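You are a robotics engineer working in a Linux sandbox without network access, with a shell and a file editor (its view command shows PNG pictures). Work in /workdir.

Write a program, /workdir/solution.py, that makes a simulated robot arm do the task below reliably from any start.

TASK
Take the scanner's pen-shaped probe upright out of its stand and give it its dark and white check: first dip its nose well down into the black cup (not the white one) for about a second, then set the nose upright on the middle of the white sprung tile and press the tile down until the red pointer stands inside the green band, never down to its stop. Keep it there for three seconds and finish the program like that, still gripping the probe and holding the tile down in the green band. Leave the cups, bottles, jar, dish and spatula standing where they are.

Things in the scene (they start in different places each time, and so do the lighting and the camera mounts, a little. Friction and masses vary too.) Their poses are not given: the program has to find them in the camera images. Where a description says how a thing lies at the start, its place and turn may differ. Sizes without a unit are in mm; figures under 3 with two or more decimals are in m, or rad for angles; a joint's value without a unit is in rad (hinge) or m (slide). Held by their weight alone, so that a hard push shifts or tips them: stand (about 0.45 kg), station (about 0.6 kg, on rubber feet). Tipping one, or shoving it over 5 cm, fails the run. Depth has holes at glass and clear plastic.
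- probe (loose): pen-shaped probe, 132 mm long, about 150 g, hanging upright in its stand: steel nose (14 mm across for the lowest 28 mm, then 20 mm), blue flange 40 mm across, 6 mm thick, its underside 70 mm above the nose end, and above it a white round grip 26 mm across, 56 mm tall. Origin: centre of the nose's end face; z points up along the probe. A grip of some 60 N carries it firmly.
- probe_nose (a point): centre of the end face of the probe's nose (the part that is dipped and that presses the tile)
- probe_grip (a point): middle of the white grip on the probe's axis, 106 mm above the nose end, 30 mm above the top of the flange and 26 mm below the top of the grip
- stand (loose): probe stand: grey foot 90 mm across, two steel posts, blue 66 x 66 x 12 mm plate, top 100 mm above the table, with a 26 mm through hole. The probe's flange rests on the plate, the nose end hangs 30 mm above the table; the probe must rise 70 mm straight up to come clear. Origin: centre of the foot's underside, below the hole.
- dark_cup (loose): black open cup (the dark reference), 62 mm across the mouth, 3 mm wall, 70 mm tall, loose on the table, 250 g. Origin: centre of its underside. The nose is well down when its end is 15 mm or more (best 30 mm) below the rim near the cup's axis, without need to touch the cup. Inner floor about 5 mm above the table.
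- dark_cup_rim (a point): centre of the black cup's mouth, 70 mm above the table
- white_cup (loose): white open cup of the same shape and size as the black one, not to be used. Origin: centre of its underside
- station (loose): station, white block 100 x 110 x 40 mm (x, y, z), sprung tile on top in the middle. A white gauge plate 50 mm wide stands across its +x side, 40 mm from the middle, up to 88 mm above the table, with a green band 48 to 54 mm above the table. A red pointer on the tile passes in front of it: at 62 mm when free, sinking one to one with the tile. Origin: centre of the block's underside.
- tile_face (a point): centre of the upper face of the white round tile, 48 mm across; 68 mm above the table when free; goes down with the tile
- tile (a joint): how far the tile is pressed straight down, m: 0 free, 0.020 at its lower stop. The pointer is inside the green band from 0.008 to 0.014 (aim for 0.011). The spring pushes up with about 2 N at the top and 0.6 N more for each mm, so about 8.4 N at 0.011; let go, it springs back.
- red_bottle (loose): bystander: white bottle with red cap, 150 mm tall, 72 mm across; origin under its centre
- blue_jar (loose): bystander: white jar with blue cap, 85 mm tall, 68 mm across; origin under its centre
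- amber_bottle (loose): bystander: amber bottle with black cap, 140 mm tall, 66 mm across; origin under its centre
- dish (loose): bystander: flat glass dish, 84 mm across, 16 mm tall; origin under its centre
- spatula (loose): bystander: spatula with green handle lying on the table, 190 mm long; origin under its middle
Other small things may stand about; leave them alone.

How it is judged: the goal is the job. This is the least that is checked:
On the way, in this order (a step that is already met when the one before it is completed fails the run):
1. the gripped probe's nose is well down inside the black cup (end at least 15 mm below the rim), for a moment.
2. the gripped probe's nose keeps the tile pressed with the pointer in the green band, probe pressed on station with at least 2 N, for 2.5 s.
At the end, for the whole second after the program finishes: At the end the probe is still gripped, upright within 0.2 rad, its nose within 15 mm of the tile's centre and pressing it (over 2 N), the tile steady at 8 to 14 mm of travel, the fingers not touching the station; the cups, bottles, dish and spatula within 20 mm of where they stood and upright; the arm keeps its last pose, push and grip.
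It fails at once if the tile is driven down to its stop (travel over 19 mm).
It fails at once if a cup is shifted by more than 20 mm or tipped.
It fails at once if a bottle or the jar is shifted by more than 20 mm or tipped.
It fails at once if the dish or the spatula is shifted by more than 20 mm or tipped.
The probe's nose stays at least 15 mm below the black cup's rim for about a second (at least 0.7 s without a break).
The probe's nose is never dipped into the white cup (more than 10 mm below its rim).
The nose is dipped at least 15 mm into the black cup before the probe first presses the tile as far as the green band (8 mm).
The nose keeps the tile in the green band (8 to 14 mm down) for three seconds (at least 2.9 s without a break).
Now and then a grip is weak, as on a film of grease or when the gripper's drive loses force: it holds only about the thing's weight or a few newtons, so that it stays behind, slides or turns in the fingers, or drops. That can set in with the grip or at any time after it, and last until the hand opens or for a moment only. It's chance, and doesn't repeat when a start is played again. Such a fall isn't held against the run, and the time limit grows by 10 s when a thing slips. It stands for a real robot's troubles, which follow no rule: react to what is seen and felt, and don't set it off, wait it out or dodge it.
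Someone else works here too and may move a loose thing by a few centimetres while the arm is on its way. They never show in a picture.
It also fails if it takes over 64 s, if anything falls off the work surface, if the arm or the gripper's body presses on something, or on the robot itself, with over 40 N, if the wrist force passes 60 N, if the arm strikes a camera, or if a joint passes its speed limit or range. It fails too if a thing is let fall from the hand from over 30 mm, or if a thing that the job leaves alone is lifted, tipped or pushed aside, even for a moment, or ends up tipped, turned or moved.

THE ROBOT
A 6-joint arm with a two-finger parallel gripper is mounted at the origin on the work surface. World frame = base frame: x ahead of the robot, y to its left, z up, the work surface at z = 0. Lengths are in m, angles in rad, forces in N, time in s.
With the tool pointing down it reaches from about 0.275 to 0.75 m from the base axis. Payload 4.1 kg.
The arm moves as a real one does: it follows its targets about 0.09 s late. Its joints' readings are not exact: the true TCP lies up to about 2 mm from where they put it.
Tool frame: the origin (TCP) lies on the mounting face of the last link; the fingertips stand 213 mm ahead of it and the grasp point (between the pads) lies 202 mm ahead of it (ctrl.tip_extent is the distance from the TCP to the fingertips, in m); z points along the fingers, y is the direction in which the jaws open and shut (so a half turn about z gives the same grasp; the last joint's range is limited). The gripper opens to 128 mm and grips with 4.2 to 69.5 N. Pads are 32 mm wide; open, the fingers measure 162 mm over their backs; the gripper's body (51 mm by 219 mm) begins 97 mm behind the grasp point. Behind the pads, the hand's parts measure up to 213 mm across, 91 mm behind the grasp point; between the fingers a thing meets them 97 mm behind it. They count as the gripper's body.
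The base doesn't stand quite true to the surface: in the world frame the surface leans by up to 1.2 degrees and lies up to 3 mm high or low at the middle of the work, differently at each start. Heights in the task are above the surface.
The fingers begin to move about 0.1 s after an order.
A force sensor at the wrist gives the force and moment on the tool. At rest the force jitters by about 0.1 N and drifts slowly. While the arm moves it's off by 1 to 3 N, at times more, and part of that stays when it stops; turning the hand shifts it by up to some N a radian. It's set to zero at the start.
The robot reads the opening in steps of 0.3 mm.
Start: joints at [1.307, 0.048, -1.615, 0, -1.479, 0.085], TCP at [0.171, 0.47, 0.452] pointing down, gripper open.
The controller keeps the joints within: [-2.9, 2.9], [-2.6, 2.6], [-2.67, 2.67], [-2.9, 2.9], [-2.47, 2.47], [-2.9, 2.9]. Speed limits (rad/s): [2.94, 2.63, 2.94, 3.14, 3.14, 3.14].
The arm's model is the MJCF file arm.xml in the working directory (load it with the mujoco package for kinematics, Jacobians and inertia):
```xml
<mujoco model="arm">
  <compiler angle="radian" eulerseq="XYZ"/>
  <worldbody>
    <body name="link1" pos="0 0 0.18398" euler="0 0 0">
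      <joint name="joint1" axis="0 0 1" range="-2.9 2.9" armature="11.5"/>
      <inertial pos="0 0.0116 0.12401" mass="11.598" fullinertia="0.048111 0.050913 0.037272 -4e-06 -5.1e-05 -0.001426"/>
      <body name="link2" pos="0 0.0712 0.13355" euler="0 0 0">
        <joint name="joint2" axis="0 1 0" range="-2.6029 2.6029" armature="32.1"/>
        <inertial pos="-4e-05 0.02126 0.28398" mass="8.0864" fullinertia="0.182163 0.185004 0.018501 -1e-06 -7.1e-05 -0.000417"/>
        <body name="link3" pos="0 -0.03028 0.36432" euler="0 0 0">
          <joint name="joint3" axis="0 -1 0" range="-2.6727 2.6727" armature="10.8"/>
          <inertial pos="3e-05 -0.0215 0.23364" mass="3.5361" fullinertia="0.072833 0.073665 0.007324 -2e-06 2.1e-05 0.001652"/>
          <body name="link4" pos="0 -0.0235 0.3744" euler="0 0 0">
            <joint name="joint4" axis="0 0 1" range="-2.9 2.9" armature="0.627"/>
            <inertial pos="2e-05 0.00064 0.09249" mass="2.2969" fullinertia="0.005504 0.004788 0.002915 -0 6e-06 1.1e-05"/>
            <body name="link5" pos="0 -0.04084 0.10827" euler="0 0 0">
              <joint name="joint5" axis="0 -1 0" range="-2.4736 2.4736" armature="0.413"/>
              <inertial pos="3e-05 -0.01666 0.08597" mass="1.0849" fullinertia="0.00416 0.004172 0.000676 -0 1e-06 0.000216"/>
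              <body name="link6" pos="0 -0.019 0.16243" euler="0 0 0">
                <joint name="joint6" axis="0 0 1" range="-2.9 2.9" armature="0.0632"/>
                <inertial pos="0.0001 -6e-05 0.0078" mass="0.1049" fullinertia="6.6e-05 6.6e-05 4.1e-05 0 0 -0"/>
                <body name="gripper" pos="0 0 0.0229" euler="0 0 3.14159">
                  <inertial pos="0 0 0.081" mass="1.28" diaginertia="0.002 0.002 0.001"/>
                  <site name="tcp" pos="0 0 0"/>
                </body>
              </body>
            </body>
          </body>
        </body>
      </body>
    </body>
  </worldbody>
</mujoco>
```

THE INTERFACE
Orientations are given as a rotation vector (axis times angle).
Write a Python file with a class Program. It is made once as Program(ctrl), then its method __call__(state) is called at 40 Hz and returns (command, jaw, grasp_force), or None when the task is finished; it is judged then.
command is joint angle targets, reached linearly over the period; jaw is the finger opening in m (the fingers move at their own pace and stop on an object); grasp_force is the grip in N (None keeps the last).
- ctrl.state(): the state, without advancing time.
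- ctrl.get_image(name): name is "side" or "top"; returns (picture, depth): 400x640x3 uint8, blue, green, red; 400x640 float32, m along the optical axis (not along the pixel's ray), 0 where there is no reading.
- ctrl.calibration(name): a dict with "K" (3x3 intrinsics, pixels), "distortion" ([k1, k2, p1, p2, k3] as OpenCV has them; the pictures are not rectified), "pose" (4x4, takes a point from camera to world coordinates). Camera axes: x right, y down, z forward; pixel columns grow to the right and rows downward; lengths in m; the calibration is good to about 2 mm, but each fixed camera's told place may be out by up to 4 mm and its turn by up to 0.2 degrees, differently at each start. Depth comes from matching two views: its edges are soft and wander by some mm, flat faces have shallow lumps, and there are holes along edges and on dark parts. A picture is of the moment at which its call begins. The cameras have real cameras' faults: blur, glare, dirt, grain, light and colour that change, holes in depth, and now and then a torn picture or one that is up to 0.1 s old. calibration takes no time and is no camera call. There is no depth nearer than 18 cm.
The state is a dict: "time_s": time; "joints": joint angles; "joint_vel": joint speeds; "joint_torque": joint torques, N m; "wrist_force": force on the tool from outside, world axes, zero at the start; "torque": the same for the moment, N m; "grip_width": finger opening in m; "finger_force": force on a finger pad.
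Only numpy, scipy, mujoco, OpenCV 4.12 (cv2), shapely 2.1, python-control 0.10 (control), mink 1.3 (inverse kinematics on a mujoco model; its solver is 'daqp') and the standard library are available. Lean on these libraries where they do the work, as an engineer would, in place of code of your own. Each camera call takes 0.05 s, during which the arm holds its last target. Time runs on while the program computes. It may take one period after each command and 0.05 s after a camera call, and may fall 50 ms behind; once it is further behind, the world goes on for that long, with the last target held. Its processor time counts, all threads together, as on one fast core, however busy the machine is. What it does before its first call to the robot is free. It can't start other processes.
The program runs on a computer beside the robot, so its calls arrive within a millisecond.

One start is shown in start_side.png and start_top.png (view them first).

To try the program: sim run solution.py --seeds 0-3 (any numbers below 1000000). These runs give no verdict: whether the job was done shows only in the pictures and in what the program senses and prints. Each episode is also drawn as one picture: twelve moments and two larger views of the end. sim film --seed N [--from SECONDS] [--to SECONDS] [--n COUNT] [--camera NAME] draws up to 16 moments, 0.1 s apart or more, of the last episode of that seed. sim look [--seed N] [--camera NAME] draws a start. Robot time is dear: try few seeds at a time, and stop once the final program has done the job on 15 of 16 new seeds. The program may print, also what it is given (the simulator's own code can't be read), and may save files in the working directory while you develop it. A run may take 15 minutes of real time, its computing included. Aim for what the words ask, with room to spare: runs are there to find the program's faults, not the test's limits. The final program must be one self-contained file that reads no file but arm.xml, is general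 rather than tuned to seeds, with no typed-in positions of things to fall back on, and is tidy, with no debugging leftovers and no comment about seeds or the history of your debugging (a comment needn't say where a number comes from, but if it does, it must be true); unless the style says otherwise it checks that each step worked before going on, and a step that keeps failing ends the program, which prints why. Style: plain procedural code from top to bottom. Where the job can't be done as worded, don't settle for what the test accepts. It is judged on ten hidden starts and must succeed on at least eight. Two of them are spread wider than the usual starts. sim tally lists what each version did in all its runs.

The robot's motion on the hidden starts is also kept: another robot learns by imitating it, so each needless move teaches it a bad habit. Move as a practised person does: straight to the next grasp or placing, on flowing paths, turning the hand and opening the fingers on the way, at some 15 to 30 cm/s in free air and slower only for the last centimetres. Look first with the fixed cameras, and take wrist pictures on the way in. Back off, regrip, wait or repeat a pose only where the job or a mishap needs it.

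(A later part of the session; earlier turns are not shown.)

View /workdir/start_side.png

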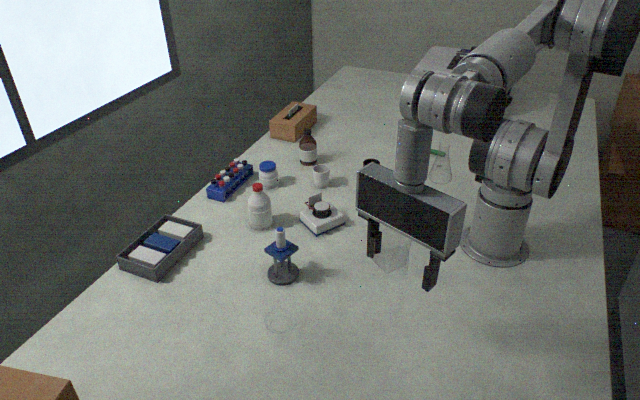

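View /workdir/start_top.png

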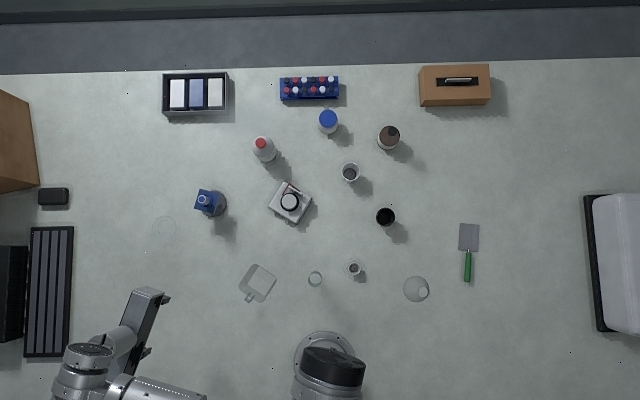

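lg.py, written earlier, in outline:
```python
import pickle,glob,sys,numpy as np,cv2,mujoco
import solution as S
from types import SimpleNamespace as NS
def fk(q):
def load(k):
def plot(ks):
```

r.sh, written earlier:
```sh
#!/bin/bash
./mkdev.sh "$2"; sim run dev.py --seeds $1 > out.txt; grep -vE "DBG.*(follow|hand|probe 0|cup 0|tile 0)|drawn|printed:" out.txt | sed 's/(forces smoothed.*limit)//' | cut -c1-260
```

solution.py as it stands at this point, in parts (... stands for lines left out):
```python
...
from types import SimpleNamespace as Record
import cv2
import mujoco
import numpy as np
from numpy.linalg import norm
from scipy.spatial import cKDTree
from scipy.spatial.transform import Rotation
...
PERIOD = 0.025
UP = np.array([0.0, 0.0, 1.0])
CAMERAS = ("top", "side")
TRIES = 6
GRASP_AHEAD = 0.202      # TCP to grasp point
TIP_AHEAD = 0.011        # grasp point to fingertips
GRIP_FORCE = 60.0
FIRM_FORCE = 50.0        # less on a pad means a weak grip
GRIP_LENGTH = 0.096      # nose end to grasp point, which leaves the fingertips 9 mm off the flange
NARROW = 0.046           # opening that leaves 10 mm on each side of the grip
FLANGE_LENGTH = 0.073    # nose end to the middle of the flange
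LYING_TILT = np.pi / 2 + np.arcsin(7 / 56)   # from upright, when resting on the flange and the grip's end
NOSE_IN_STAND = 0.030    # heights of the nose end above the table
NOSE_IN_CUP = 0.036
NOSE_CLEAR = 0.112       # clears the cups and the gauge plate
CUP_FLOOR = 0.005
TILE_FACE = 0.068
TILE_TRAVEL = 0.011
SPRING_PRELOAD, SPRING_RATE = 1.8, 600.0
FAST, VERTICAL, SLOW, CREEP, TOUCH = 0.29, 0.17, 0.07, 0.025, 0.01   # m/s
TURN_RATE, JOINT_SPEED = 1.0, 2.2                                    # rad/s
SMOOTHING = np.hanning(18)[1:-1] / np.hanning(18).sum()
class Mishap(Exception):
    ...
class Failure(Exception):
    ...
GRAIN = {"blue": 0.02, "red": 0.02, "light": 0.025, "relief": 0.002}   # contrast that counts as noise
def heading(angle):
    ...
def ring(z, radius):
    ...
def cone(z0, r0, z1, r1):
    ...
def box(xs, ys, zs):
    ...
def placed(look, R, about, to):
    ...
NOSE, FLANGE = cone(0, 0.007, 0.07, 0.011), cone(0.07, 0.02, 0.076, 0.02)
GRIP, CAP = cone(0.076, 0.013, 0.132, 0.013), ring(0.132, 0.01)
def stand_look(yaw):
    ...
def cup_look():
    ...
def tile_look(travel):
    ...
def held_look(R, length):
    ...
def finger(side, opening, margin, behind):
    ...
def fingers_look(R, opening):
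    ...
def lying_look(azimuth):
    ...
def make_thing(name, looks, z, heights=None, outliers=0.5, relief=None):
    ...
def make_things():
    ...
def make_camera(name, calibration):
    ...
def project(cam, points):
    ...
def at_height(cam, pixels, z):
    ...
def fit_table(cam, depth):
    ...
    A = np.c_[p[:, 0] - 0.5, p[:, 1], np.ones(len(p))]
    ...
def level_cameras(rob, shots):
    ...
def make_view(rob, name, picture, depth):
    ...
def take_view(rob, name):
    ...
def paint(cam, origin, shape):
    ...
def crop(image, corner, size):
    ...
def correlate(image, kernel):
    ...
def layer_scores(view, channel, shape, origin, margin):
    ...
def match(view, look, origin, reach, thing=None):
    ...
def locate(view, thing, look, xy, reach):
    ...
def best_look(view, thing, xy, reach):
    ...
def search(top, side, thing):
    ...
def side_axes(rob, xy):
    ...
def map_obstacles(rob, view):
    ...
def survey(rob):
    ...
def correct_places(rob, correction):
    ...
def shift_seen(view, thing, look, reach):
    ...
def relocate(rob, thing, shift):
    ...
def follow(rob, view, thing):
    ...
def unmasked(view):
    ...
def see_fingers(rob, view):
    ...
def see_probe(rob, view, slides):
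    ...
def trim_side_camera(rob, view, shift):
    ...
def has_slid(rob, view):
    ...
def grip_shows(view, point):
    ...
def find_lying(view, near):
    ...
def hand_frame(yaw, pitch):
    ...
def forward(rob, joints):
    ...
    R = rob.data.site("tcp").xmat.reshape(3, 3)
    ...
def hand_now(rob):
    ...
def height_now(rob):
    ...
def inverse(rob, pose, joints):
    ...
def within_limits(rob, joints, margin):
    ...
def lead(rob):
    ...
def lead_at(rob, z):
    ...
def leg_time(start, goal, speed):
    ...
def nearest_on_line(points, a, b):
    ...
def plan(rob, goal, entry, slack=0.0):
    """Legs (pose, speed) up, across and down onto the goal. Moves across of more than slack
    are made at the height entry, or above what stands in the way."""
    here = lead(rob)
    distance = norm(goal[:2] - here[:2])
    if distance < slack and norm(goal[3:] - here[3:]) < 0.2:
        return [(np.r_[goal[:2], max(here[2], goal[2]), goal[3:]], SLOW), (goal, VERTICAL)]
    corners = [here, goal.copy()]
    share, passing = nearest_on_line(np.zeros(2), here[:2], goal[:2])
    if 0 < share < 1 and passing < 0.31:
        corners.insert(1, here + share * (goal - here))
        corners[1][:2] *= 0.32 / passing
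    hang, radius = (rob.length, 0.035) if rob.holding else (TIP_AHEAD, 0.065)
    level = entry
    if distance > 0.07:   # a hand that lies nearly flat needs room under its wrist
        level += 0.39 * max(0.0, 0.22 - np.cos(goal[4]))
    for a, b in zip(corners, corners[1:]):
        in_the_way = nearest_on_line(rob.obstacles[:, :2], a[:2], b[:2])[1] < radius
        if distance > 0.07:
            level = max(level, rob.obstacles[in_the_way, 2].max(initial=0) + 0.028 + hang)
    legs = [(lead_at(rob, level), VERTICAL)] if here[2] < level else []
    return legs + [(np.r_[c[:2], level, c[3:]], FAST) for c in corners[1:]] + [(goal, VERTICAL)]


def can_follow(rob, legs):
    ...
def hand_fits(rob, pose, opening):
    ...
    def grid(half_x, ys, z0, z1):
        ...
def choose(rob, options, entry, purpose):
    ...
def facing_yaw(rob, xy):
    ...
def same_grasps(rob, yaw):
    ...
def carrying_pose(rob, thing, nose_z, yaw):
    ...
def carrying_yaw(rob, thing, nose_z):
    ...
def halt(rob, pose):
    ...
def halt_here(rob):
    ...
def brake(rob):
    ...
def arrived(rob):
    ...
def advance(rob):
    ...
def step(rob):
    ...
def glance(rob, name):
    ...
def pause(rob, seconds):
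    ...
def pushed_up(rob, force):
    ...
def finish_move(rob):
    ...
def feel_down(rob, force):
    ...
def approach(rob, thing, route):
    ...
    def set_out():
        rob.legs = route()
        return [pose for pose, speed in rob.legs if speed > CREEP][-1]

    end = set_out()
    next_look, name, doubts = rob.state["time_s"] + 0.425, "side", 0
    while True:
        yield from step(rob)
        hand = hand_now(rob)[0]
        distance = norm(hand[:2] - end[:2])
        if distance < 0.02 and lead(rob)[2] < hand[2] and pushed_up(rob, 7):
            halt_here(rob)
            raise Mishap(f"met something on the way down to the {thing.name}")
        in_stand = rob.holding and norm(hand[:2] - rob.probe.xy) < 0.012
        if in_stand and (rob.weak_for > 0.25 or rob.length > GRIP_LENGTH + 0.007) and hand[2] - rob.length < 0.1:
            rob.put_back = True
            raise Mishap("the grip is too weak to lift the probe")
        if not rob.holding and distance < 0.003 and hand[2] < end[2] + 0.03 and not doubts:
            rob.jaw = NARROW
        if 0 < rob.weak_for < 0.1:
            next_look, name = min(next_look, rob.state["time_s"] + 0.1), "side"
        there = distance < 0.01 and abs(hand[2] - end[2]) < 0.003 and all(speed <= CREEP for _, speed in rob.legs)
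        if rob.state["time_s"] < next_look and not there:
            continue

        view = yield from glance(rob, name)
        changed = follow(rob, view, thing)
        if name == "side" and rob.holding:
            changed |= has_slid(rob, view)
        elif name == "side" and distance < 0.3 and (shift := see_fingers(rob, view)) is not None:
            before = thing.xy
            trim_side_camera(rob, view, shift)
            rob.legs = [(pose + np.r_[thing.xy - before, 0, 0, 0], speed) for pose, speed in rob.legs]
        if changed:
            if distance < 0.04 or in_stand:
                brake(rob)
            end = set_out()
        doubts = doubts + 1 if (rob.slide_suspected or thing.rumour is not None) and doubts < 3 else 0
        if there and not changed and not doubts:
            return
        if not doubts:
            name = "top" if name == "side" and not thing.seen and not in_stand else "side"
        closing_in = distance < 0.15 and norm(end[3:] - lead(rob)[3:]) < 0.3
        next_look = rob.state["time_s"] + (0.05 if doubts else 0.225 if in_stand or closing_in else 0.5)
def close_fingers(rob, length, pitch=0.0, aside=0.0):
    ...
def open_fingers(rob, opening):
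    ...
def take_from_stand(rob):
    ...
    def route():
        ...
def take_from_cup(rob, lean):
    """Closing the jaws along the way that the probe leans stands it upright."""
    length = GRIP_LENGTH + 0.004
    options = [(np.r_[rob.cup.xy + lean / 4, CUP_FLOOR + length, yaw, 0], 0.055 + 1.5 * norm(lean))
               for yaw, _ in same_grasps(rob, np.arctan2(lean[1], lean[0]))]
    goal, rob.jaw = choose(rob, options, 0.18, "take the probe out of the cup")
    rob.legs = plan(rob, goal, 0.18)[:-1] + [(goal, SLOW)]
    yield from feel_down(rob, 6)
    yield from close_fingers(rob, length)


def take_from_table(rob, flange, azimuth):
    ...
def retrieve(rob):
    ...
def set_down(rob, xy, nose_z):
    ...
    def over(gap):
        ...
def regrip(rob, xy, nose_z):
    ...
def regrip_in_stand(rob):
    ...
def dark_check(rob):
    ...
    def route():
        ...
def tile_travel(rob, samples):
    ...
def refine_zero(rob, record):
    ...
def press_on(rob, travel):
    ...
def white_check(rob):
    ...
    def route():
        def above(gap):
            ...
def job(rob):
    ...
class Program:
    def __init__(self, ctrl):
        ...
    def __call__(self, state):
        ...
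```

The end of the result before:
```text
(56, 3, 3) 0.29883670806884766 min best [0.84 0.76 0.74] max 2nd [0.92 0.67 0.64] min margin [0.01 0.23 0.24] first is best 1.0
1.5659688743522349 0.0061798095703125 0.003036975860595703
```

```bash
cd /workdir; python - <<'E'
s=open('solution.py').read()
def R(a,b):
    global s
    assert s.count(a)==1,(a,s.count(a)); s=s.replace(a,b)
R('''    options = [(np.r_[rob.cup.xy + lean / 4, CUP_FLOOR + length, yaw, 0], 0.055 + 1.5 * norm(lean))
               for yaw, _ in same_grasps(rob, np.arctan2(lean[1], lean[0]))]''','''    jaws = np.arctan2(lean[1], lean[0]) if norm(lean) > 0.005 else facing_yaw(rob, rob.cup.xy)
    options = [(np.r_[rob.cup.xy + lean / 4, CUP_FLOOR + length, yaw, 0], 0.055 + 1.5 * norm(lean))
               for yaw, _ in same_grasps(rob, jaws)]''')
open('solution.py','w').write(s)
E
./r.sh 7 open,3.3,3.35,12 | grep -v cands; ./r.sh 9 open,1.2,1.25,12| grep -v cands; grep picture out.txt
```

```text
seed 7: ran (20.51 s, 0.38 s of it while the program computed)
  peaks : {'wrist_N': 12.35, 'joint_speed': 0.41}
    INJECT open 7.38
    the probe has slid 12 mm in the fingers
    at 4.8 s: the grip is too weak to lift the probe
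    DBG refine 11.3 10.9
    done: the tile is held 11.1 mm down
    LOG data/log_26239 end 19.21
1 run
seed 9: ran (23.59 s, 0.42 s of it while the program computed)
  peaks : {'wrist_N': 6.46, 'joint_speed': 0.49}; upsets: ['station was moved 22 mm at 9.8 s']
    INJECT open 4.64
    at 5.3 s: the probe has slipped out of the fingers
    DBG cap 0.8741576671600342 [ 0.00717516 -0.03461828]
    the tile has been moved by 22 mm
    DBG refine 10.6 10.6
    done: the tile is held 10.5 mm down
    LOG data/log_08415 end 22.29
1 run
seed 9 drawn, picture: /workdir/pics/film_120_9.png
```

```bash
cd /workdir; python -c "
from lg import *
crops('26239',3.5,12,n=8,out='pics/a.png');crops('08415',10,23,n=16,out='pics/b.png');cv2.imwrite('pics/z.png',np.vstack([cv2.imread('pics/a.png'),cv2.imread('pics/b.png')]));plot(['26239','08415'])"
```

View /workdir/pics/z.png

View /workdir/pics/p.png

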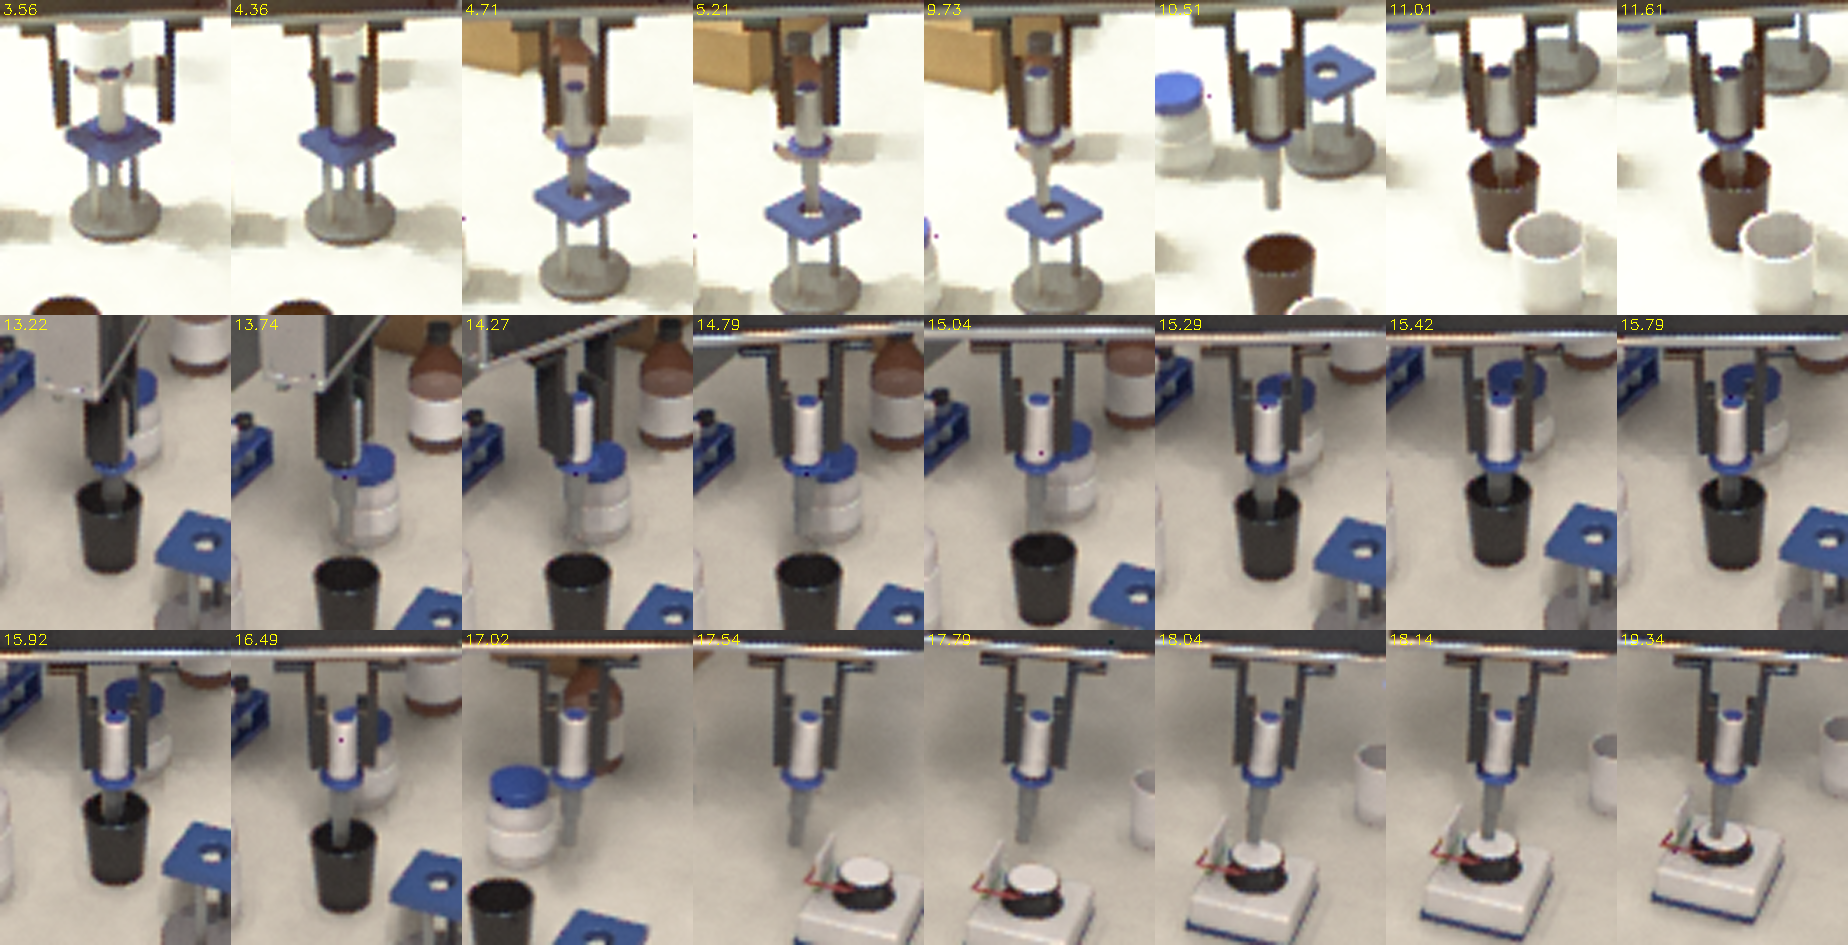

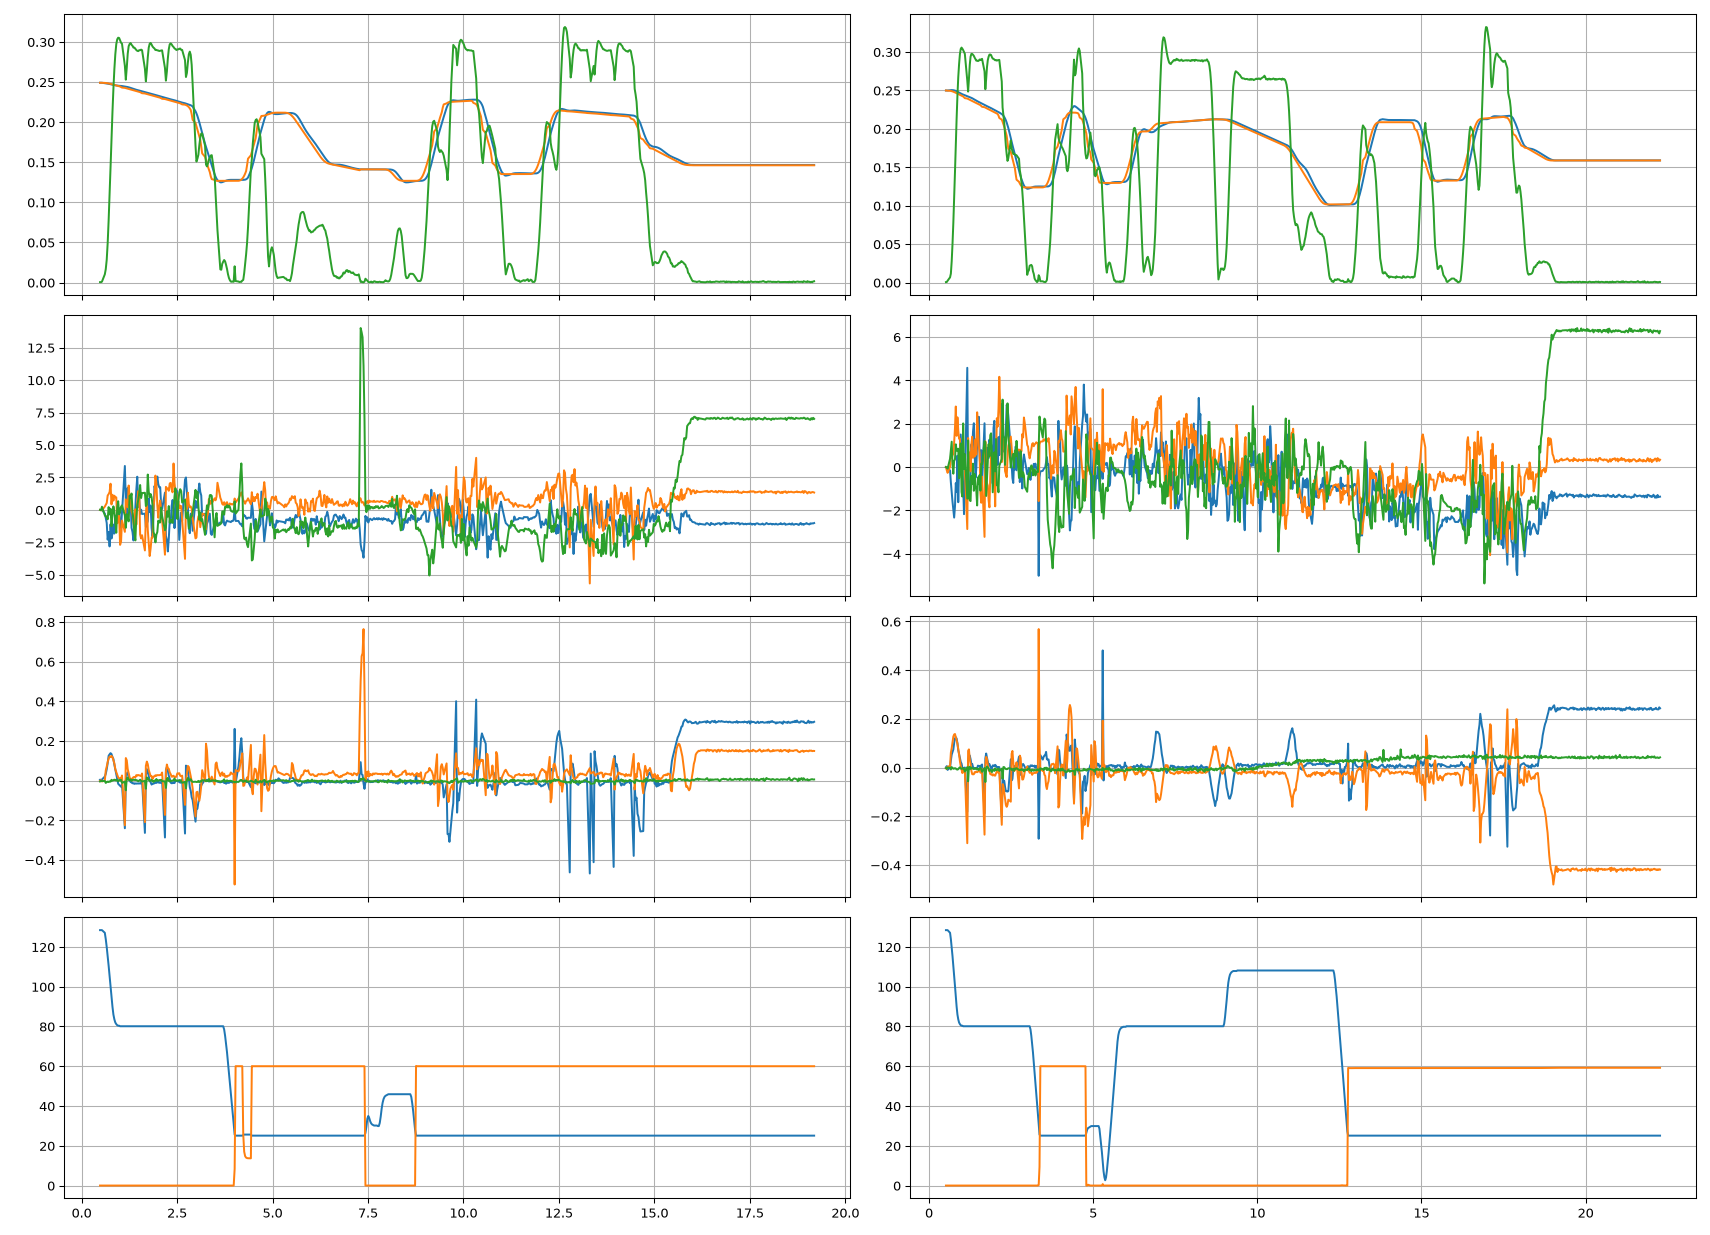

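```bash
cd /workdir; python - <<'E'
s=open('solution.py').read()
def R(a,b):
    global s
    assert s.count(a)==1,(a,s.count(a)); s=s.replace(a,b)
R('''            rob.legs = [(pose + np.r_[thing.xy - before, 0, 0, 0], speed) for pose, speed in rob.legs]
''','''            correction = np.r_[thing.xy - before, 0, 0, 0]
            rob.legs = [(pose + correction, speed) for pose, speed in rob.legs or [(lead(rob), SLOW)]]
            end = end + correction
''')
R('''        there = distance < 0.01 and abs(hand[2] - end[2]) < 0.003 and all(speed <= CREEP for _, speed in rob.legs)
''','''        there = arrived(rob) or (distance < 0.005 and abs(hand[2] - end[2]) < 0.003
                                 and all(speed <= CREEP for _, speed in rob.legs))
''')
R("    if distance < slack and norm(goal[3:] - here[3:]) < 0.2:","    if distance < slack and (norm(goal[3:] - here[3:]) < 0.2 or rob.holding and not rob.pitch):")
R("closing_in else 0.5)","closing_in else 0.55)")
open('dbg_solution.py','w').write(s)
s=''.join(l for l in s.splitlines(True) if 'DBG' not in l)
open('solution.py','w').write(s)
E
awk 'length>120{print FILENAME": "FNR}' solution.py; python -m pyflakes solution.py 2>&1 | head; sed -n '225,1000p' solution.py
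```

```text
solution.py: 119
solution.py: 205
solution.py: 601
solution.py: 613
    return soft[..., 0] / np.maximum(soft[..., 1], 1e-3), (soft[..., 1] > 0.8).astype(np.float32), corner


def crop(image, corner, size):
    """A window of the image; beyond the border the edge pixels repeat."""
    rows = image.take(corner[1] + np.arange(size[1]), axis=0, mode="clip")
    return rows.take(corner[0] + np.arange(size[0]), axis=1, mode="clip")


def correlate(image, kernel):
    return cv2.matchTemplate(image, kernel, cv2.TM_CCORR)


def layer_scores(view, channel, shape, origin, margin):
    """Normalised correlation of the shape's visible part, for each shift of up to margin pixels."""
    shades, mask, corner = paint(view.cam, origin, shape)
    window = corner - margin, 2 * margin + mask.shape[::-1]
    visible = crop(view.visible, *window)
    image, shades = crop(getattr(view, channel), *window) * visible, shades * mask
    n = np.maximum(correlate(visible, mask), 1)
    image_sum, shade_sum = correlate(image, mask), correlate(visible, shades)
    image_spread = np.maximum(correlate(image ** 2, mask) - image_sum ** 2 / n, 0) + n * GRAIN[channel] ** 2
    shade_spread = np.maximum(correlate(visible, shades ** 2) - shade_sum ** 2 / n, 0) + n * 0.1 ** 2
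    scores = (correlate(image, shades) - image_sum * shade_sum / n) / np.sqrt(image_spread * shade_spread)
    return scores * (n > 0.6 * mask.sum())


def match(view, look, origin, reach, thing=None):
    """Best score of the look within reach of origin, and the shift in pixels at which it is found."""
    margin = (reach * view.cam.f / norm(origin - view.cam.t)).astype(int) + 2
    scores = np.mean([layer_scores(view, *layer, origin, margin) for layer in look], axis=0)
    allowed = scores
    if thing is not None and thing.heights:
        window = np.round(project(view.cam, origin + UP * thing.z)).astype(int) - margin - 4, 2 * margin + 9
        height = crop(view.height, *window)
        wrong = ((height < thing.heights[0]) | (height > thing.heights[1])) * crop(view.visible, *window)
        allowed = scores * (cv2.blur(wrong, (9, 9))[4:-4, 4:-4] < thing.outliers)
    inner = allowed[1:-1, 1:-1]
    j, i = np.add(np.unravel_index(inner.argmax(), inner.shape), 1)
    if not scores[j - 1:j + 2, i - 1:i + 2].all():   # the true peak may lie where too much is hidden
        return 0.0, np.zeros(2)
    fraction = [np.clip(0.5 * (a - c) / min(a - 2 * b + c, -1e-6), -0.5, 0.5)
                for a, b, c in (scores[j, i - 1:i + 2], scores[j - 1:j + 2, i])]
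    return float(inner.max()), (i, j) - margin + fraction


def locate(view, thing, look, xy, reach):
    """Score and place on the table of the look's best match near xy."""
    for r in (reach, 0.004):
        origin = np.append(xy, 0)
        score, shift = match(view, look, origin, r, thing)
        if not score:
            break
        xy = at_height(view.cam, project(view.cam, origin + UP * thing.z) + shift, thing.z)[:2]
    return score, xy


def best_look(view, thing, xy, reach):
    """As locate(), trying every turn of the thing; gives the index of the best look too."""
    return max(((*locate(view, thing, look, xy, reach), i) for i, look in enumerate(thing.looks)), key=lambda t: t[0])


def search(top, side, thing):
    """Score, place and best look of the thing, anywhere within the arm's reach. Glare can wash
    out the top view, so the side view and the thing's outline in depth weigh in too."""
    tries = [locate(top, thing, look, np.array([x, y]), 0.085) for look in thing.looks[::5]
             for x in np.arange(0.28, 0.8, 0.16) for y in np.arange(-0.48, 0.5, 0.16)]
    found = []
    for _, xy in sorted(tries, key=lambda t: -t[0]):
        if len(found) < 3 and 0.25 < norm(xy) < 0.82 and all(norm(xy - f[1]) > 0.02 for f in found):
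            score, xy, turn = best_look(top, thing, xy, 0.008)
            from_side = locate(side, thing, thing.looks[turn], xy, 0.015)[0]
            if from_side:
                score += 0.4 * (from_side - 0.7)
            if thing.relief:
                score += 0.4 * (match(top, [("relief", thing.relief)], np.append(xy, 0), 0.002)[0] - 0.7)
            found.append((score, xy, turn))
    return max(found, key=lambda f: f[0])


def side_axes(rob, xy):
    """Horizontal directions along and across the side camera's line of sight to xy."""
    along = xy - rob.cams["side"].t[:2]
    along /= norm(along)
    return along, np.array([-along[1], along[0]])


def map_obstacles(rob, view):
    """Top points of all that stands on the table. Glass has no depth and is taken to be tall;
    depth misses thin walls, so nothing is taken to be lower than a cup or the gauge plate."""
    glass = cv2.morphologyEx(np.isnan(view.height).astype(np.uint8), cv2.MORPH_OPEN, np.ones((5, 5), np.uint8))
    height = cv2.medianBlur(np.nan_to_num(view.height), 3)
    v, u = np.nonzero((height > 0.022) & (height < 0.19) & (view.visible > 0))
    solid = at_height(view.cam, np.c_[u, v], height[v, u])
    v, u = np.nonzero((glass > 0) & (view.visible > 0))
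    points = np.r_[solid, at_height(view.cam, np.c_[u, v], 0.09) + UP * 0.09] - np.append(view.cam.bias, 0)
    points[:, 2] = np.maximum(points[:, 2], np.where(norm(points[:, :2] - rob.tile.xy, axis=1) < 0.05, 0.088, 0.07))
    points[norm(points[:, :2] - rob.probe.xy, axis=1) < 0.05, 2] = 0.1
    points[norm(points[:, :2] - rob.cup.xy, axis=1) < 0.04, 2] = 0.07
    return points[(norm(points[:, :2], axis=1) > 0.17) & (norm(points[:, :2], axis=1) < 0.95)]


def survey(rob):
    """Find the table, the probe, the black cup and the tile before the arm moves."""
    for _ in range(5):
        shots = {name: rob.ctrl.get_image(name) for name in CAMERAS}
        rob.cams = {name: make_camera(name, rob.ctrl.calibration(name)) for name in CAMERAS}
        level_cameras(rob, shots)
        top, side = (make_view(rob, name, *shots[name]) for name in CAMERAS)
        missing, gaps = [], {}
        for thing in rob.things:
            score, thing.xy, thing.turn = search(top, side, thing)
            if score < 0.6:
                missing.append(thing.name)
            score, xy = locate(side, thing, thing.looks[thing.turn], thing.xy, 0.015)
            if score > 0.72 and norm(xy - thing.xy) < 0.025:
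                gaps[thing.name] = xy - thing.xy
        if not missing:
            break
    else:
        raise Failure("can't find the " + " or the ".join(missing))

    # Each camera is a few mm out. Share their disagreement between them; along its own
    # line of sight the side camera is the poorer.
    gap = np.median(list(gaps.values()), axis=0) if gaps else np.zeros(2)
    along, across = side_axes(rob, rob.probe.xy)
    side.cam.bias = gap
    for thing in rob.things:
        thing.bias = {"top": np.zeros(2), "side": gaps.get(thing.name, gap) - gap}
    correct_places(rob, 0.5 * (gap @ across) * across + 0.25 * (gap @ along) * along)
    rob.obstacles = map_obstacles(rob, top)


def correct_places(rob, correction):
    for thing in rob.things:
        thing.xy = thing.xy + correction
    for cam in rob.cams.values():
        cam.bias = cam.bias - correction


def shift_seen(view, thing, look, reach):
    """Score, and shift from its known place, of the thing in the view."""
    expected = thing.xy + view.cam.bias + thing.bias[view.cam.name]
    score, xy = locate(view, thing, look, expected, reach)
    if norm(xy - expected) > 0.08:
        score, xy = locate(view, thing, look, expected, reach / 2.5)
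    if len(thing.looks) > 1 and score > 0.5 and norm(xy - expected) > 0.006:
        score, xy, _ = best_look(view, thing, xy, 0.008)
    return score * (norm(xy - expected) < 0.08), xy - expected


def relocate(rob, thing, shift):
    print(f"the {thing.name} has been moved by {1000 * norm(shift):.0f} mm")
    rob.obstacles[norm(rob.obstacles[:, :2] - thing.xy, axis=1) < (0.075 if thing is rob.tile else 0.045), :2] += shift
    thing.xy = thing.xy + shift


def follow(rob, view, thing):
    """Has someone moved the thing? A new place counts once two views agree on it, each about
    as clear as the views of it were before."""
    score, shift = shift_seen(view, thing, thing.looks[thing.turn], 0.06)
    usual = thing.usual_score[view.cam.name]
    rumour, thing.rumour, thing.seen = thing.rumour, None, score > max(0.62, usual - 0.1)
    if score > 0.62:
        thing.usual_score[view.cam.name] = max(score, usual - 0.015)
    if not thing.seen or norm(shift) < 0.006:
        return False
    if rumour is None or norm(shift - rumour) > 0.005:
        thing.rumour = shift
        return False
    relocate(rob, thing, (shift + rumour) / 2)
    return True


def unmasked(view):
    return Record(**{**vars(view), "visible": np.ones_like(view.visible)})


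def see_fingers(rob, view):
    """Pixel shift of the open fingers from where the joints put them; None if unseen."""
    hand, R = hand_now(rob)
    score, shift = match(unmasked(view), fingers_look(R, rob.state["grip_width"]), hand, 0.013)
    return shift if score > 0.65 else None


def see_probe(rob, view, slides):
    """Pixel shift of the held probe from where it belongs, tried as slid by each of slides; None if unseen."""
    hand, R = hand_now(rob)
    tries = [(*match(unmasked(view), held_look(R, GRIP_LENGTH + slide), hand, 0.012), slide) for slide in slides]
    score, shift, slide = max(tries, key=lambda t: t[0])
    return shift + project(view.cam, hand - UP * slide) - project(view.cam, hand) if score > 0.36 else None


def trim_side_camera(rob, view, shift):
    """The hand is at a known place, so its pixel shift gives the side camera's sideways error."""
    hand = hand_now(rob)[0]
    across = side_axes(rob, hand[:2])[1]
    rob.side_errors.append((at_height(view.cam, project(view.cam, hand) + shift, hand[2]) - hand)[:2] @ across)
    error = rob.side_errors[-1] if rob.holding else np.median(rob.side_errors[-3:])
    correct_places(rob, (view.cam.bias @ across - error) * across)


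def has_slid(rob, view):
    """Has the probe slid down in the fingers? It counts once two views in a row show it."""
    shift = None if rob.pitch else see_probe(rob, view, (0, 0.012, 0.024, 0.036))
    suspected, rob.slide_suspected = rob.slide_suspected, False
    if shift is None:
        return False
    hand = hand_now(rob)[0]
    down = (project(view.cam, hand - 0.01 * UP) - project(view.cam, hand)) / 0.01
    length = GRIP_LENGTH + (shift - view.cam.hand_shift) @ down / (down @ down)
    if length < rob.length + 0.007:
        return False
    if not suspected:
        rob.slide_suspected = True
        return False
    print(f"the probe has slid {1000 * (length - rob.length):.0f} mm in the fingers")
    rob.length = length
    return True


def grip_shows(view, point):
    """Does depth show the probe's grip standing at the point?"""
    corner = np.round(project(view.cam, point + np.append(view.cam.bias, 0))).astype(int) - 3
    return np.mean(abs(crop(view.height, corner, (7, 7)) - point[2]) < 0.032) > 0.4


def find_lying(view, near):
    """Score, place of the flange and direction of the cap of the probe lying on the table."""
    score, xy, azimuth = 0, near, 0
    for turns, reach in ((np.arange(0, 360, 12), 0.3), (np.arange(-9, 10, 3), 0.008), (np.arange(-2, 3), 0.004)):
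        azimuths = azimuth + np.radians(turns)
        thing = make_thing("probe", [lying_look(a) for a in azimuths], 0.02, (0.008, 0.055))
        score, xy, best = best_look(view, thing, xy, reach)
        azimuth = azimuths[best]
    return score, xy - view.cam.bias, azimuth


# ---------------------------------------------------------------- kinematics and planning

def hand_frame(yaw, pitch):
    """Tool axes. A positive pitch leans the hand towards heading(yaw + pi / 2)."""
    return Rotation.from_euler("ZYX", [yaw + np.pi / 2, pitch, np.pi]).as_matrix()


def forward(rob, joints):
    """Grasp point and tool axes in the table's frame."""
    rob.data.qpos[:] = joints
    mujoco.mj_kinematics(rob.model, rob.data)
    R = rob.data.site("tcp").xmat.reshape(3, 3)
    point = rob.data.site("tcp").xpos + R[:, 2] * GRASP_AHEAD
    return rob.table_R.T @ (point - rob.table_origin), rob.table_R.T @ R


def hand_now(rob):
    return forward(rob, rob.state["joints"])


def height_now(rob):
    return hand_now(rob)[0][2]


def inverse(rob, pose, joints):
    """Joint angles for the pose, by Newton steps from the given ones; None if out of reach."""
    frame, J = hand_frame(*pose[3:]), np.zeros((6, 6))
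    for _ in range(20):
        point, R = forward(rob, joints)
        error = np.r_[rob.table_R @ (pose[:3] - point), rob.table_R @ Rotation.from_matrix(frame @ R.T).as_rotvec()]
        if norm(error) < 2e-5:
            return joints
        mujoco.mj_comPos(rob.model, rob.data)
        mujoco.mj_jac(rob.model, rob.data, J[:3], J[3:], rob.table_R @ point + rob.table_origin,
                      rob.model.body("gripper").id)
        change = J.T @ np.linalg.solve(J @ J.T + 1e-5 * np.eye(6), error)
        joints = joints + change * min(1, 0.5 / norm(change))
    return None


def within_limits(rob, joints, margin):
    return joints is not None and np.all(abs(joints) < rob.model.jnt_range[:, 1] - margin)


def lead(rob):
    return rob.trail[-1].copy()


def lead_at(rob, z):
    pose = lead(rob)
    pose[2] = z
    return pose


def leg_time(start, goal, speed):
    return max(norm(goal[:3] - start[:3]) / speed, abs(goal[3:] - start[3:]).max() / TURN_RATE)


def nearest_on_line(points, a, b):
    """Shares of the way from a to b at which it passes closest to the points, and those distances."""
    share = np.clip((points - a) @ (b - a) / max((b - a) @ (b - a), 1e-9), 0, 1)
    return share, norm(points - a - np.multiply.outer(share, b - a), axis=-1)


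def plan(rob, goal, entry, slack=0.0):
    """Legs (pose, speed) up, across and down onto the goal. Moves across of more than slack
    are made at the height entry, or above what stands in the way."""
    here = lead(rob)
    distance = norm(goal[:2] - here[:2])
    if distance < slack and (norm(goal[3:] - here[3:]) < 0.2 or rob.holding and not rob.pitch):
        return [(np.r_[goal[:2], max(here[2], goal[2]), goal[3:]], SLOW), (goal, VERTICAL)]
    corners = [here, goal.copy()]
    share, passing = nearest_on_line(np.zeros(2), here[:2], goal[:2])
    if 0 < share < 1 and passing < 0.31:
        corners.insert(1, here + share * (goal - here))
        corners[1][:2] *= 0.32 / passing
    hang, radius = (rob.length, 0.035) if rob.holding else (TIP_AHEAD, 0.065)
    level = entry
    if distance > 0.07:   # a hand that lies nearly flat needs room under its wrist
        level += 0.39 * max(0.0, 0.22 - np.cos(goal[4]))
    for a, b in zip(corners, corners[1:]):
        in_the_way = nearest_on_line(rob.obstacles[:, :2], a[:2], b[:2])[1] < radius
        if distance > 0.07:
            level = max(level, rob.obstacles[in_the_way, 2].max(initial=0) + 0.028 + hang)
    legs = [(lead_at(rob, level), VERTICAL)] if here[2] < level else []
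< truncated lines 328-447 >
... out of the fingers")


def glance(rob, name):
    """Take a view while moving. The arm holds its target for two periods meanwhile, so the
    commands before and after each make up for one of them."""
    rob.extra_periods = 1
    yield from step(rob)
    rob.extra_periods = 1
    return take_view(rob, name)


def pause(rob, seconds):
    end = rob.state["time_s"] + seconds
    while rob.state["time_s"] < end - 1e-6:
        yield from step(rob)


def pushed_up(rob, force):
    """Does something push the hand up by the force, beyond what the last second showed?"""
    return rob.pushes[-2:].min() > np.median(rob.pushes) + force


def finish_move(rob):
    while not arrived(rob):
        yield from step(rob)


def feel_down(rob, force):
    """Follow the legs until they end or, on the last one, the hand meets something with the force."""
    while not arrived(rob):
        yield from step(rob)
        if len(rob.legs) <= 1 and pushed_up(rob, force):
            halt_here(rob)


def approach(rob, thing, route):
    """Follow the legs that route() gives down onto the thing, to the end of the last one that
    is faster than a creep. Watch the thing, the grip and the wrist force on the way."""
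    def set_out():
        rob.legs = route()
        return [pose for pose, speed in rob.legs if speed > CREEP][-1]

    end = set_out()
    next_look, name, doubts = rob.state["time_s"] + 0.425, "side", 0
    while True:
        yield from step(rob)
        hand = hand_now(rob)[0]
        distance = norm(hand[:2] - end[:2])
        if distance < 0.02 and lead(rob)[2] < hand[2] and pushed_up(rob, 7):
            halt_here(rob)
            raise Mishap(f"met something on the way down to the {thing.name}")
        in_stand = rob.holding and norm(hand[:2] - rob.probe.xy) < 0.012
        if in_stand and (rob.weak_for > 0.25 or rob.length > GRIP_LENGTH + 0.007) and hand[2] - rob.length < 0.1:
            rob.put_back = True
            raise Mishap("the grip is too weak to lift the probe")
        if not rob.holding and distance < 0.003 and hand[2] < end[2] + 0.03 and not doubts:
            rob.jaw = NARROW
        if 0 < rob.weak_for < 0.1:
            next_look, name = min(next_look, rob.state["time_s"] + 0.1), "side"
        there = arrived(rob) or (distance < 0.005 and abs(hand[2] - end[2]) < 0.003
                                 and all(speed <= CREEP for _, speed in rob.legs))
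        if rob.state["time_s"] < next_look and not there:
            continue

        view = yield from glance(rob, name)
        changed = follow(rob, view, thing)
        if name == "side" and rob.holding:
            changed |= has_slid(rob, view)
        elif name == "side" and distance < 0.3 and (shift := see_fingers(rob, view)) is not None:
            before = thing.xy
            trim_side_camera(rob, view, shift)
            correction = np.r_[thing.xy - before, 0, 0, 0]
            rob.legs = [(pose + correction, speed) for pose, speed in rob.legs or [(lead(rob), SLOW)]]
            end = end + correction
        if changed:
            if distance < 0.04 or in_stand:
                brake(rob)
            end = set_out()
        doubts = doubts + 1 if (rob.slide_suspected or thing.rumour is not None) and doubts < 3 else 0
        if there and not changed and not doubts:
            return
        if not doubts:
            name = "top" if name == "side" and not thing.seen and not in_stand else "side"
        closing_in = distance < 0.15 and norm(end[3:] - lead(rob)[3:]) < 0.3
        next_look = rob.state["time_s"] + (0.05 if doubts else 0.225 if in_stand or closing_in else 0.55)


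# ---------------------------------------------------------------- taking hold of the probe

def close_fingers(rob, length, pitch=0.0, aside=0.0):
    """Grip the probe. It will hang upright at the hand's given pitch, its nose then by length
    below the grasp point and by aside in front of it."""
    rob.jaw = 0.0
    end = rob.state["time_s"] + 1.0
    while rob.state["time_s"] < end and rob.state["finger_force"] < FIRM_FORCE:
        yield from step(rob)
    if not 0.022 < rob.state["grip_width"] < 0.029:
        raise Mishap(f"the fingers closed to {1000 * rob.state['grip_width']:.0f} mm, not on the probe's grip")
    rob.holding, rob.length, rob.pitch, rob.aside = True, length, pitch, aside


def open_fingers(rob, opening):
    rob.holding, rob.jaw = False, opening
    end = rob.state["time_s"] + 0.8
    while rob.state["time_s"] < end and rob.state["grip_width"] < opening - 0.004:
        yield from step(rob)


def take_from_stand(rob):
    z, entry = NOSE_IN_STAND + GRIP_LENGTH, 0.2
    options = [(np.r_[rob.probe.xy, z, yaw + turn, 0], opening)
               for yaw, _ in same_grasps(rob, facing_yaw(rob, rob.probe.xy))
               for turn in (0, -0.3, 0.3, -0.6, 0.6) for opening in (0.08, 0.06, NARROW)]
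    goal, opening = choose(rob, options, entry, "take the probe")

    def route():
        rob.jaw = opening
        return plan(rob, np.r_[rob.probe.xy, goal[2:]], entry, 0.012)

    yield from approach(rob, rob.probe, route)
    yield from close_fingers(rob, GRIP_LENGTH)
    view = take_view(rob, "side")
    shift = see_probe(rob, view, (0,))
    if shift is None:
        hand = hand_now(rob)[0]
        shift = project(view.cam, hand + np.append(view.cam.bias, 0)) - project(view.cam, hand)
    trim_side_camera(rob, view, shift)
    view.cam.hand_shift = shift


def take_from_cup(rob, lean):
    """Closing the jaws along the way that the probe leans stands it upright."""
    length = GRIP_LENGTH + 0.004
    jaws = np.arctan2(lean[1], lean[0]) if norm(lean) > 0.005 else facing_yaw(rob, rob.cup.xy)
    options = [(np.r_[rob.cup.xy + lean / 4, CUP_FLOOR + length, yaw, 0], 0.055 + 1.5 * norm(lean))
               for yaw, _ in same_grasps(rob, jaws)]
    goal, rob.jaw = choose(rob, options, 0.18, "take the probe out of the cup")
    rob.legs = plan(rob, goal, 0.18)[:-1] + [(goal, SLOW)]
    yield from feel_down(rob, 6)
    yield from close_fingers(rob, length)


def take_from_table(rob, flange, azimuth):
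    """Grip the lying probe with the hand leaning over its cap; leaning the other way then stands it up."""
    reach = 0.034
    xy = flange + heading(azimuth) * reach * np.sin(LYING_TILT)
    axis_z = 0.02 + reach * np.cos(LYING_TILT)
    options = []
    for lean in np.radians([50, 40, 30, 20, 10, 0]):
        z = TIP_AHEAD * np.cos(lean) + 0.016 * np.sin(lean) + 0.005
        options += [(np.r_[xy, z, yaw, (-1) ** half_turns * lean], opening, (-1) ** half_turns)
                    for yaw, half_turns in same_grasps(rob, azimuth - np.pi / 2) for opening in (0.06, 0.048)]
    goal, rob.jaw, side = choose(rob, options, 0.2, "pick the probe up from the table")
    rob.legs = plan(rob, goal + np.r_[0.012 * UP, 0, 0], 0.2) + [(goal, TOUCH)]
    yield from feel_down(rob, 5)
    yield from close_fingers(rob, FLANGE_LENGTH + reach, goal[4] - side * LYING_TILT, side * (height_now(rob) - axis_z))


def retrieve(rob):
    """Find the probe after it has been lost, and take it again."""
    yield from open_fingers(rob, 0.08)
    rob.legs = [(lead_at(rob, max(lead(rob)[2], 0.2)), VERTICAL)]
    yield from finish_move(rob)
    grip_in_stand = np.append(rob.probe.xy, 0.148)
    if grip_shows(take_view(rob, "side"), grip_in_stand):
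        return (yield from take_from_stand(rob))

    lost_at = lead(rob)[:2]
    bearing = np.arctan2(lost_at[1], lost_at[0])
    for swing in (0.85, -0.85) if bearing < 0.2 else (-0.85, 0.85):
        aside = 0.45 * heading(np.clip(bearing + swing, -1.3, 1.3))
        options = [(np.r_[aside, 0.21, lead(rob)[3] + turn, 0], 0.08) for turn in (0, -0.8, 0.8, -1.6, 1.6)]
        rob.legs = plan(rob, choose(rob, options, 0.21, "clear the view")[0], 0.21)
        yield from finish_move(rob)
        before = None
        for _ in range(4):
            view = take_view(rob, "top")
            for thing in (rob.cup, rob.tile):
                follow(rob, view, thing)
            if grip_shows(view, grip_in_stand):
                return (yield from take_from_stand(rob))
            cap = make_thing("cap", [[("blue", [(ring(0.134, 0.014), 0), (ring(0.134, 0.01), 1)])]], 0.134, (0.1, 0.16))
            score, xy = locate(view, cap, cap.looks[0], rob.cup.xy + view.cam.bias, 0.04)
            if score > 0.55 and norm(xy - view.cam.bias - rob.cup.xy) < 0.045:
                return (yield from take_from_cup(rob, xy - view.cam.bias - rob.cup.xy))
            score, xy, azimuth = find_lying(view, lost_at)
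            if score > 0.52 and before is not None and norm(np.r_[xy, 0.06 * heading(azimuth)] - before) < 0.004:
                return (yield from take_from_table(rob, xy, azimuth))
            before = np.r_[xy, 0.06 * heading(azimuth)]
            yield from pause(rob, 0.2)
    raise Failure("the probe has fallen, and it isn't to be seen in its stand, in the cup or flat on the table")


def set_down(rob, xy, nose_z):
    """Lower the probe until it rests with its nose at about the height nose_z."""
    def over(gap):
        return np.r_[xy, nose_z + gap, lead(rob)[3:]]

    rob.legs = [(over(max(rob.length + 0.01, lead(rob)[2] - nose_z)), SLOW), (over(rob.length + 0.01), SLOW),
                (over(GRIP_LENGTH - 0.004), TOUCH)]
    yield from feel_down(rob, 3)


def regrip(rob, xy, nose_z):
    """Take a fresh grip, with the hand over xy, on the probe resting with its nose at the height nose_z."""
    yield from open_fingers(rob, NARROW)
    length = rob.length if rob.pitch else GRIP_LENGTH
    rob.legs = [(np.r_[xy, nose_z + length, lead(rob)[3:]], SLOW)]
    yield from finish_move(rob)
    yield from close_fingers(rob, length, rob.pitch, rob.aside)


def regrip_in_stand(rob):
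    rob.put_back = False
    yield from finish_move(rob)
    for _ in range(2):
        has_slid(rob, take_view(rob, "side"))
    if height_now(rob) - rob.length > NOSE_IN_STAND + 0.012:
        yield from set_down(rob, rob.probe.xy, NOSE_IN_STAND)
    yield from regrip(rob, rob.probe.xy, NOSE_IN_STAND)


# ---------------------------------------------------------------- the two checks

def dark_check(rob):
    yaw, length = carrying_yaw(rob, rob.cup, NOSE_IN_CUP), rob.length

    def route():
        nose_z = np.clip(lead(rob)[2] - rob.length, CUP_FLOOR + 0.015, NOSE_IN_CUP)
        return plan(rob, carrying_pose(rob, rob.cup, nose_z if rob.length > length else NOSE_IN_CUP, yaw),
                    NOSE_CLEAR + rob.length, 0.012)

    yield from approach(rob, rob.cup, route)
    yield from pause(rob, 0.25)
    for name in ("top", "side", "side"):
        view = take_view(rob, name)
        follow(rob, view, rob.tile)
        if name == "side":
            has_slid(rob, view)
        yield from pause(rob, 0.125)
    rob.zero = rob.pushes[-10:].mean()
    if not rob.pitch and (rob.weak_for > 0.25 or rob.length > GRIP_LENGTH + 0.012):
        print("standing the probe in the cup for a fresh grip")
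        yield from set_down(rob, lead(rob)[:2], CUP_FLOOR)
        yield from regrip(rob, lead(rob)[:2], CUP_FLOOR)


def tile_travel(rob, samples):
    """How far the tile is down, by the force of its spring."""
    return max(0.0, (rob.pushes[-samples:].mean() - rob.zero - SPRING_PRELOAD) / SPRING_RATE)


def refine_zero(rob, record):
    """The jump in force at first touch, in the record of (height, force), gives the travel a second
    time. Shift the force's zero so that the spring tells the mean of both."""
    by_force = tile_travel(rob, 4)
    above, force = (np.array(record) - [height_now(rob), 0]).T
    moving = (above > 0.002) & (above < by_force + 0.008)
    if moving.sum() < 10:
        return
    travels = by_force + np.linspace(-0.002, 0.002, 21)
    depth = travels[:, None] - above[moving]
    misfit = (force[moving] - (depth > 0) * (SPRING_PRELOAD + SPRING_RATE * depth)).var(axis=1)
    rob.zero -= SPRING_RATE * (travels[misfit.argmin()] - by_force) / 2


def press_on(rob, travel):
    """Aim the hand at the height that puts the tile in the middle of the band. A slipping grip
    only makes this fall short."""
    lag = (SMOOTHING @ rob.trail)[2] - height_now(rob) if arrived(rob) else 0
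    z = height_now(rob) + lag - (TILE_TRAVEL - travel)
    if z < TILE_FACE - TILE_TRAVEL + GRIP_LENGTH - 0.026:
        raise Mishap("the tile's spring isn't to be felt under the nose")
    rob.legs = [(lead_at(rob, z), CREEP)]


def white_check(rob):
    yaw = carrying_yaw(rob, rob.tile, TILE_FACE - TILE_TRAVEL)
    if rob.pitch:
        rob.zero = None

    def route():
        def above(gap):
            return carrying_pose(rob, rob.tile, TILE_FACE + gap, yaw)
        gap = np.clip(lead(rob)[2] - rob.length - TILE_FACE, 0.012, 0.026)
        if norm(above(0)[:2] - lead(rob)[:2]) > 0.026:
            gap = 0.026
        legs = plan(rob, above(gap), NOSE_CLEAR + rob.length, 0.026) + [(above(0.012), SLOW)]
        return legs if rob.zero is None else legs + [(above(0.001), CREEP)]

    yield from approach(rob, rob.tile, route)
    if rob.zero is None:
        yield from pause(rob, 0.7)
        rob.zero = rob.pushes[-10:].mean()

    record = []
    while tile_travel(rob, 2) < TILE_TRAVEL - 0.004:
        press_on(rob, tile_travel(rob, 2))
        yield from step(rob)
        record.append((height_now(rob), rob.pushes[-1]))
    if not any(z > height_now(rob) + 0.003 and force > rob.zero + SPRING_PRELOAD for z, force in record):
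        halt_here(rob)
        raise Mishap("the nose has met something harder than the tile's spring")
    while not arrived(rob):
        yield from step(rob)
        record.append((height_now(rob), rob.pushes[-1]))
    yield from pause(rob, 0.1)
    refine_zero(rob, record)
    in_band_since = rob.state["time_s"] - 0.1

    sights = [shift_seen(take_view(rob, "side"), rob.tile, tile_look(TILE_TRAVEL), 0.03) for _ in range(2)]
    if all(score > 0.72 and norm(shift) > 0.009 for score, shift in sights):
        relocate(rob, rob.tile, sights[-1][1])
        raise Mishap("the nose is off the middle of the tile")

    give_up, settled = rob.state["time_s"] + 12, rob.state["time_s"]
    while rob.state["time_s"] < in_band_since + 3.1:
        yield from step(rob)
        now = rob.state["time_s"]
        if abs(tile_travel(rob, 3) - TILE_TRAVEL) > 0.0025:
            in_band_since = now
        if not arrived(rob):
            settled = now + 0.25
        elif now > settled and abs(tile_travel(rob, 4) - TILE_TRAVEL) > 0.0012:
            press_on(rob, tile_travel(rob, 4))
        if rob.weak_for > 0.5:
            rob.length = height_now(rob) + tile_travel(rob, 4) - TILE_FACE
            rob.legs = [(lead_at(rob, TILE_FACE + rob.length), CREEP)]
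            yield from finish_move(rob)
            yield from regrip(rob, lead(rob)[:2], TILE_FACE)
            raise Mishap("the grip went weak on the tile and has been renewed")
        if now > give_up:
            raise Mishap("the tile doesn't stay in the green band")
```

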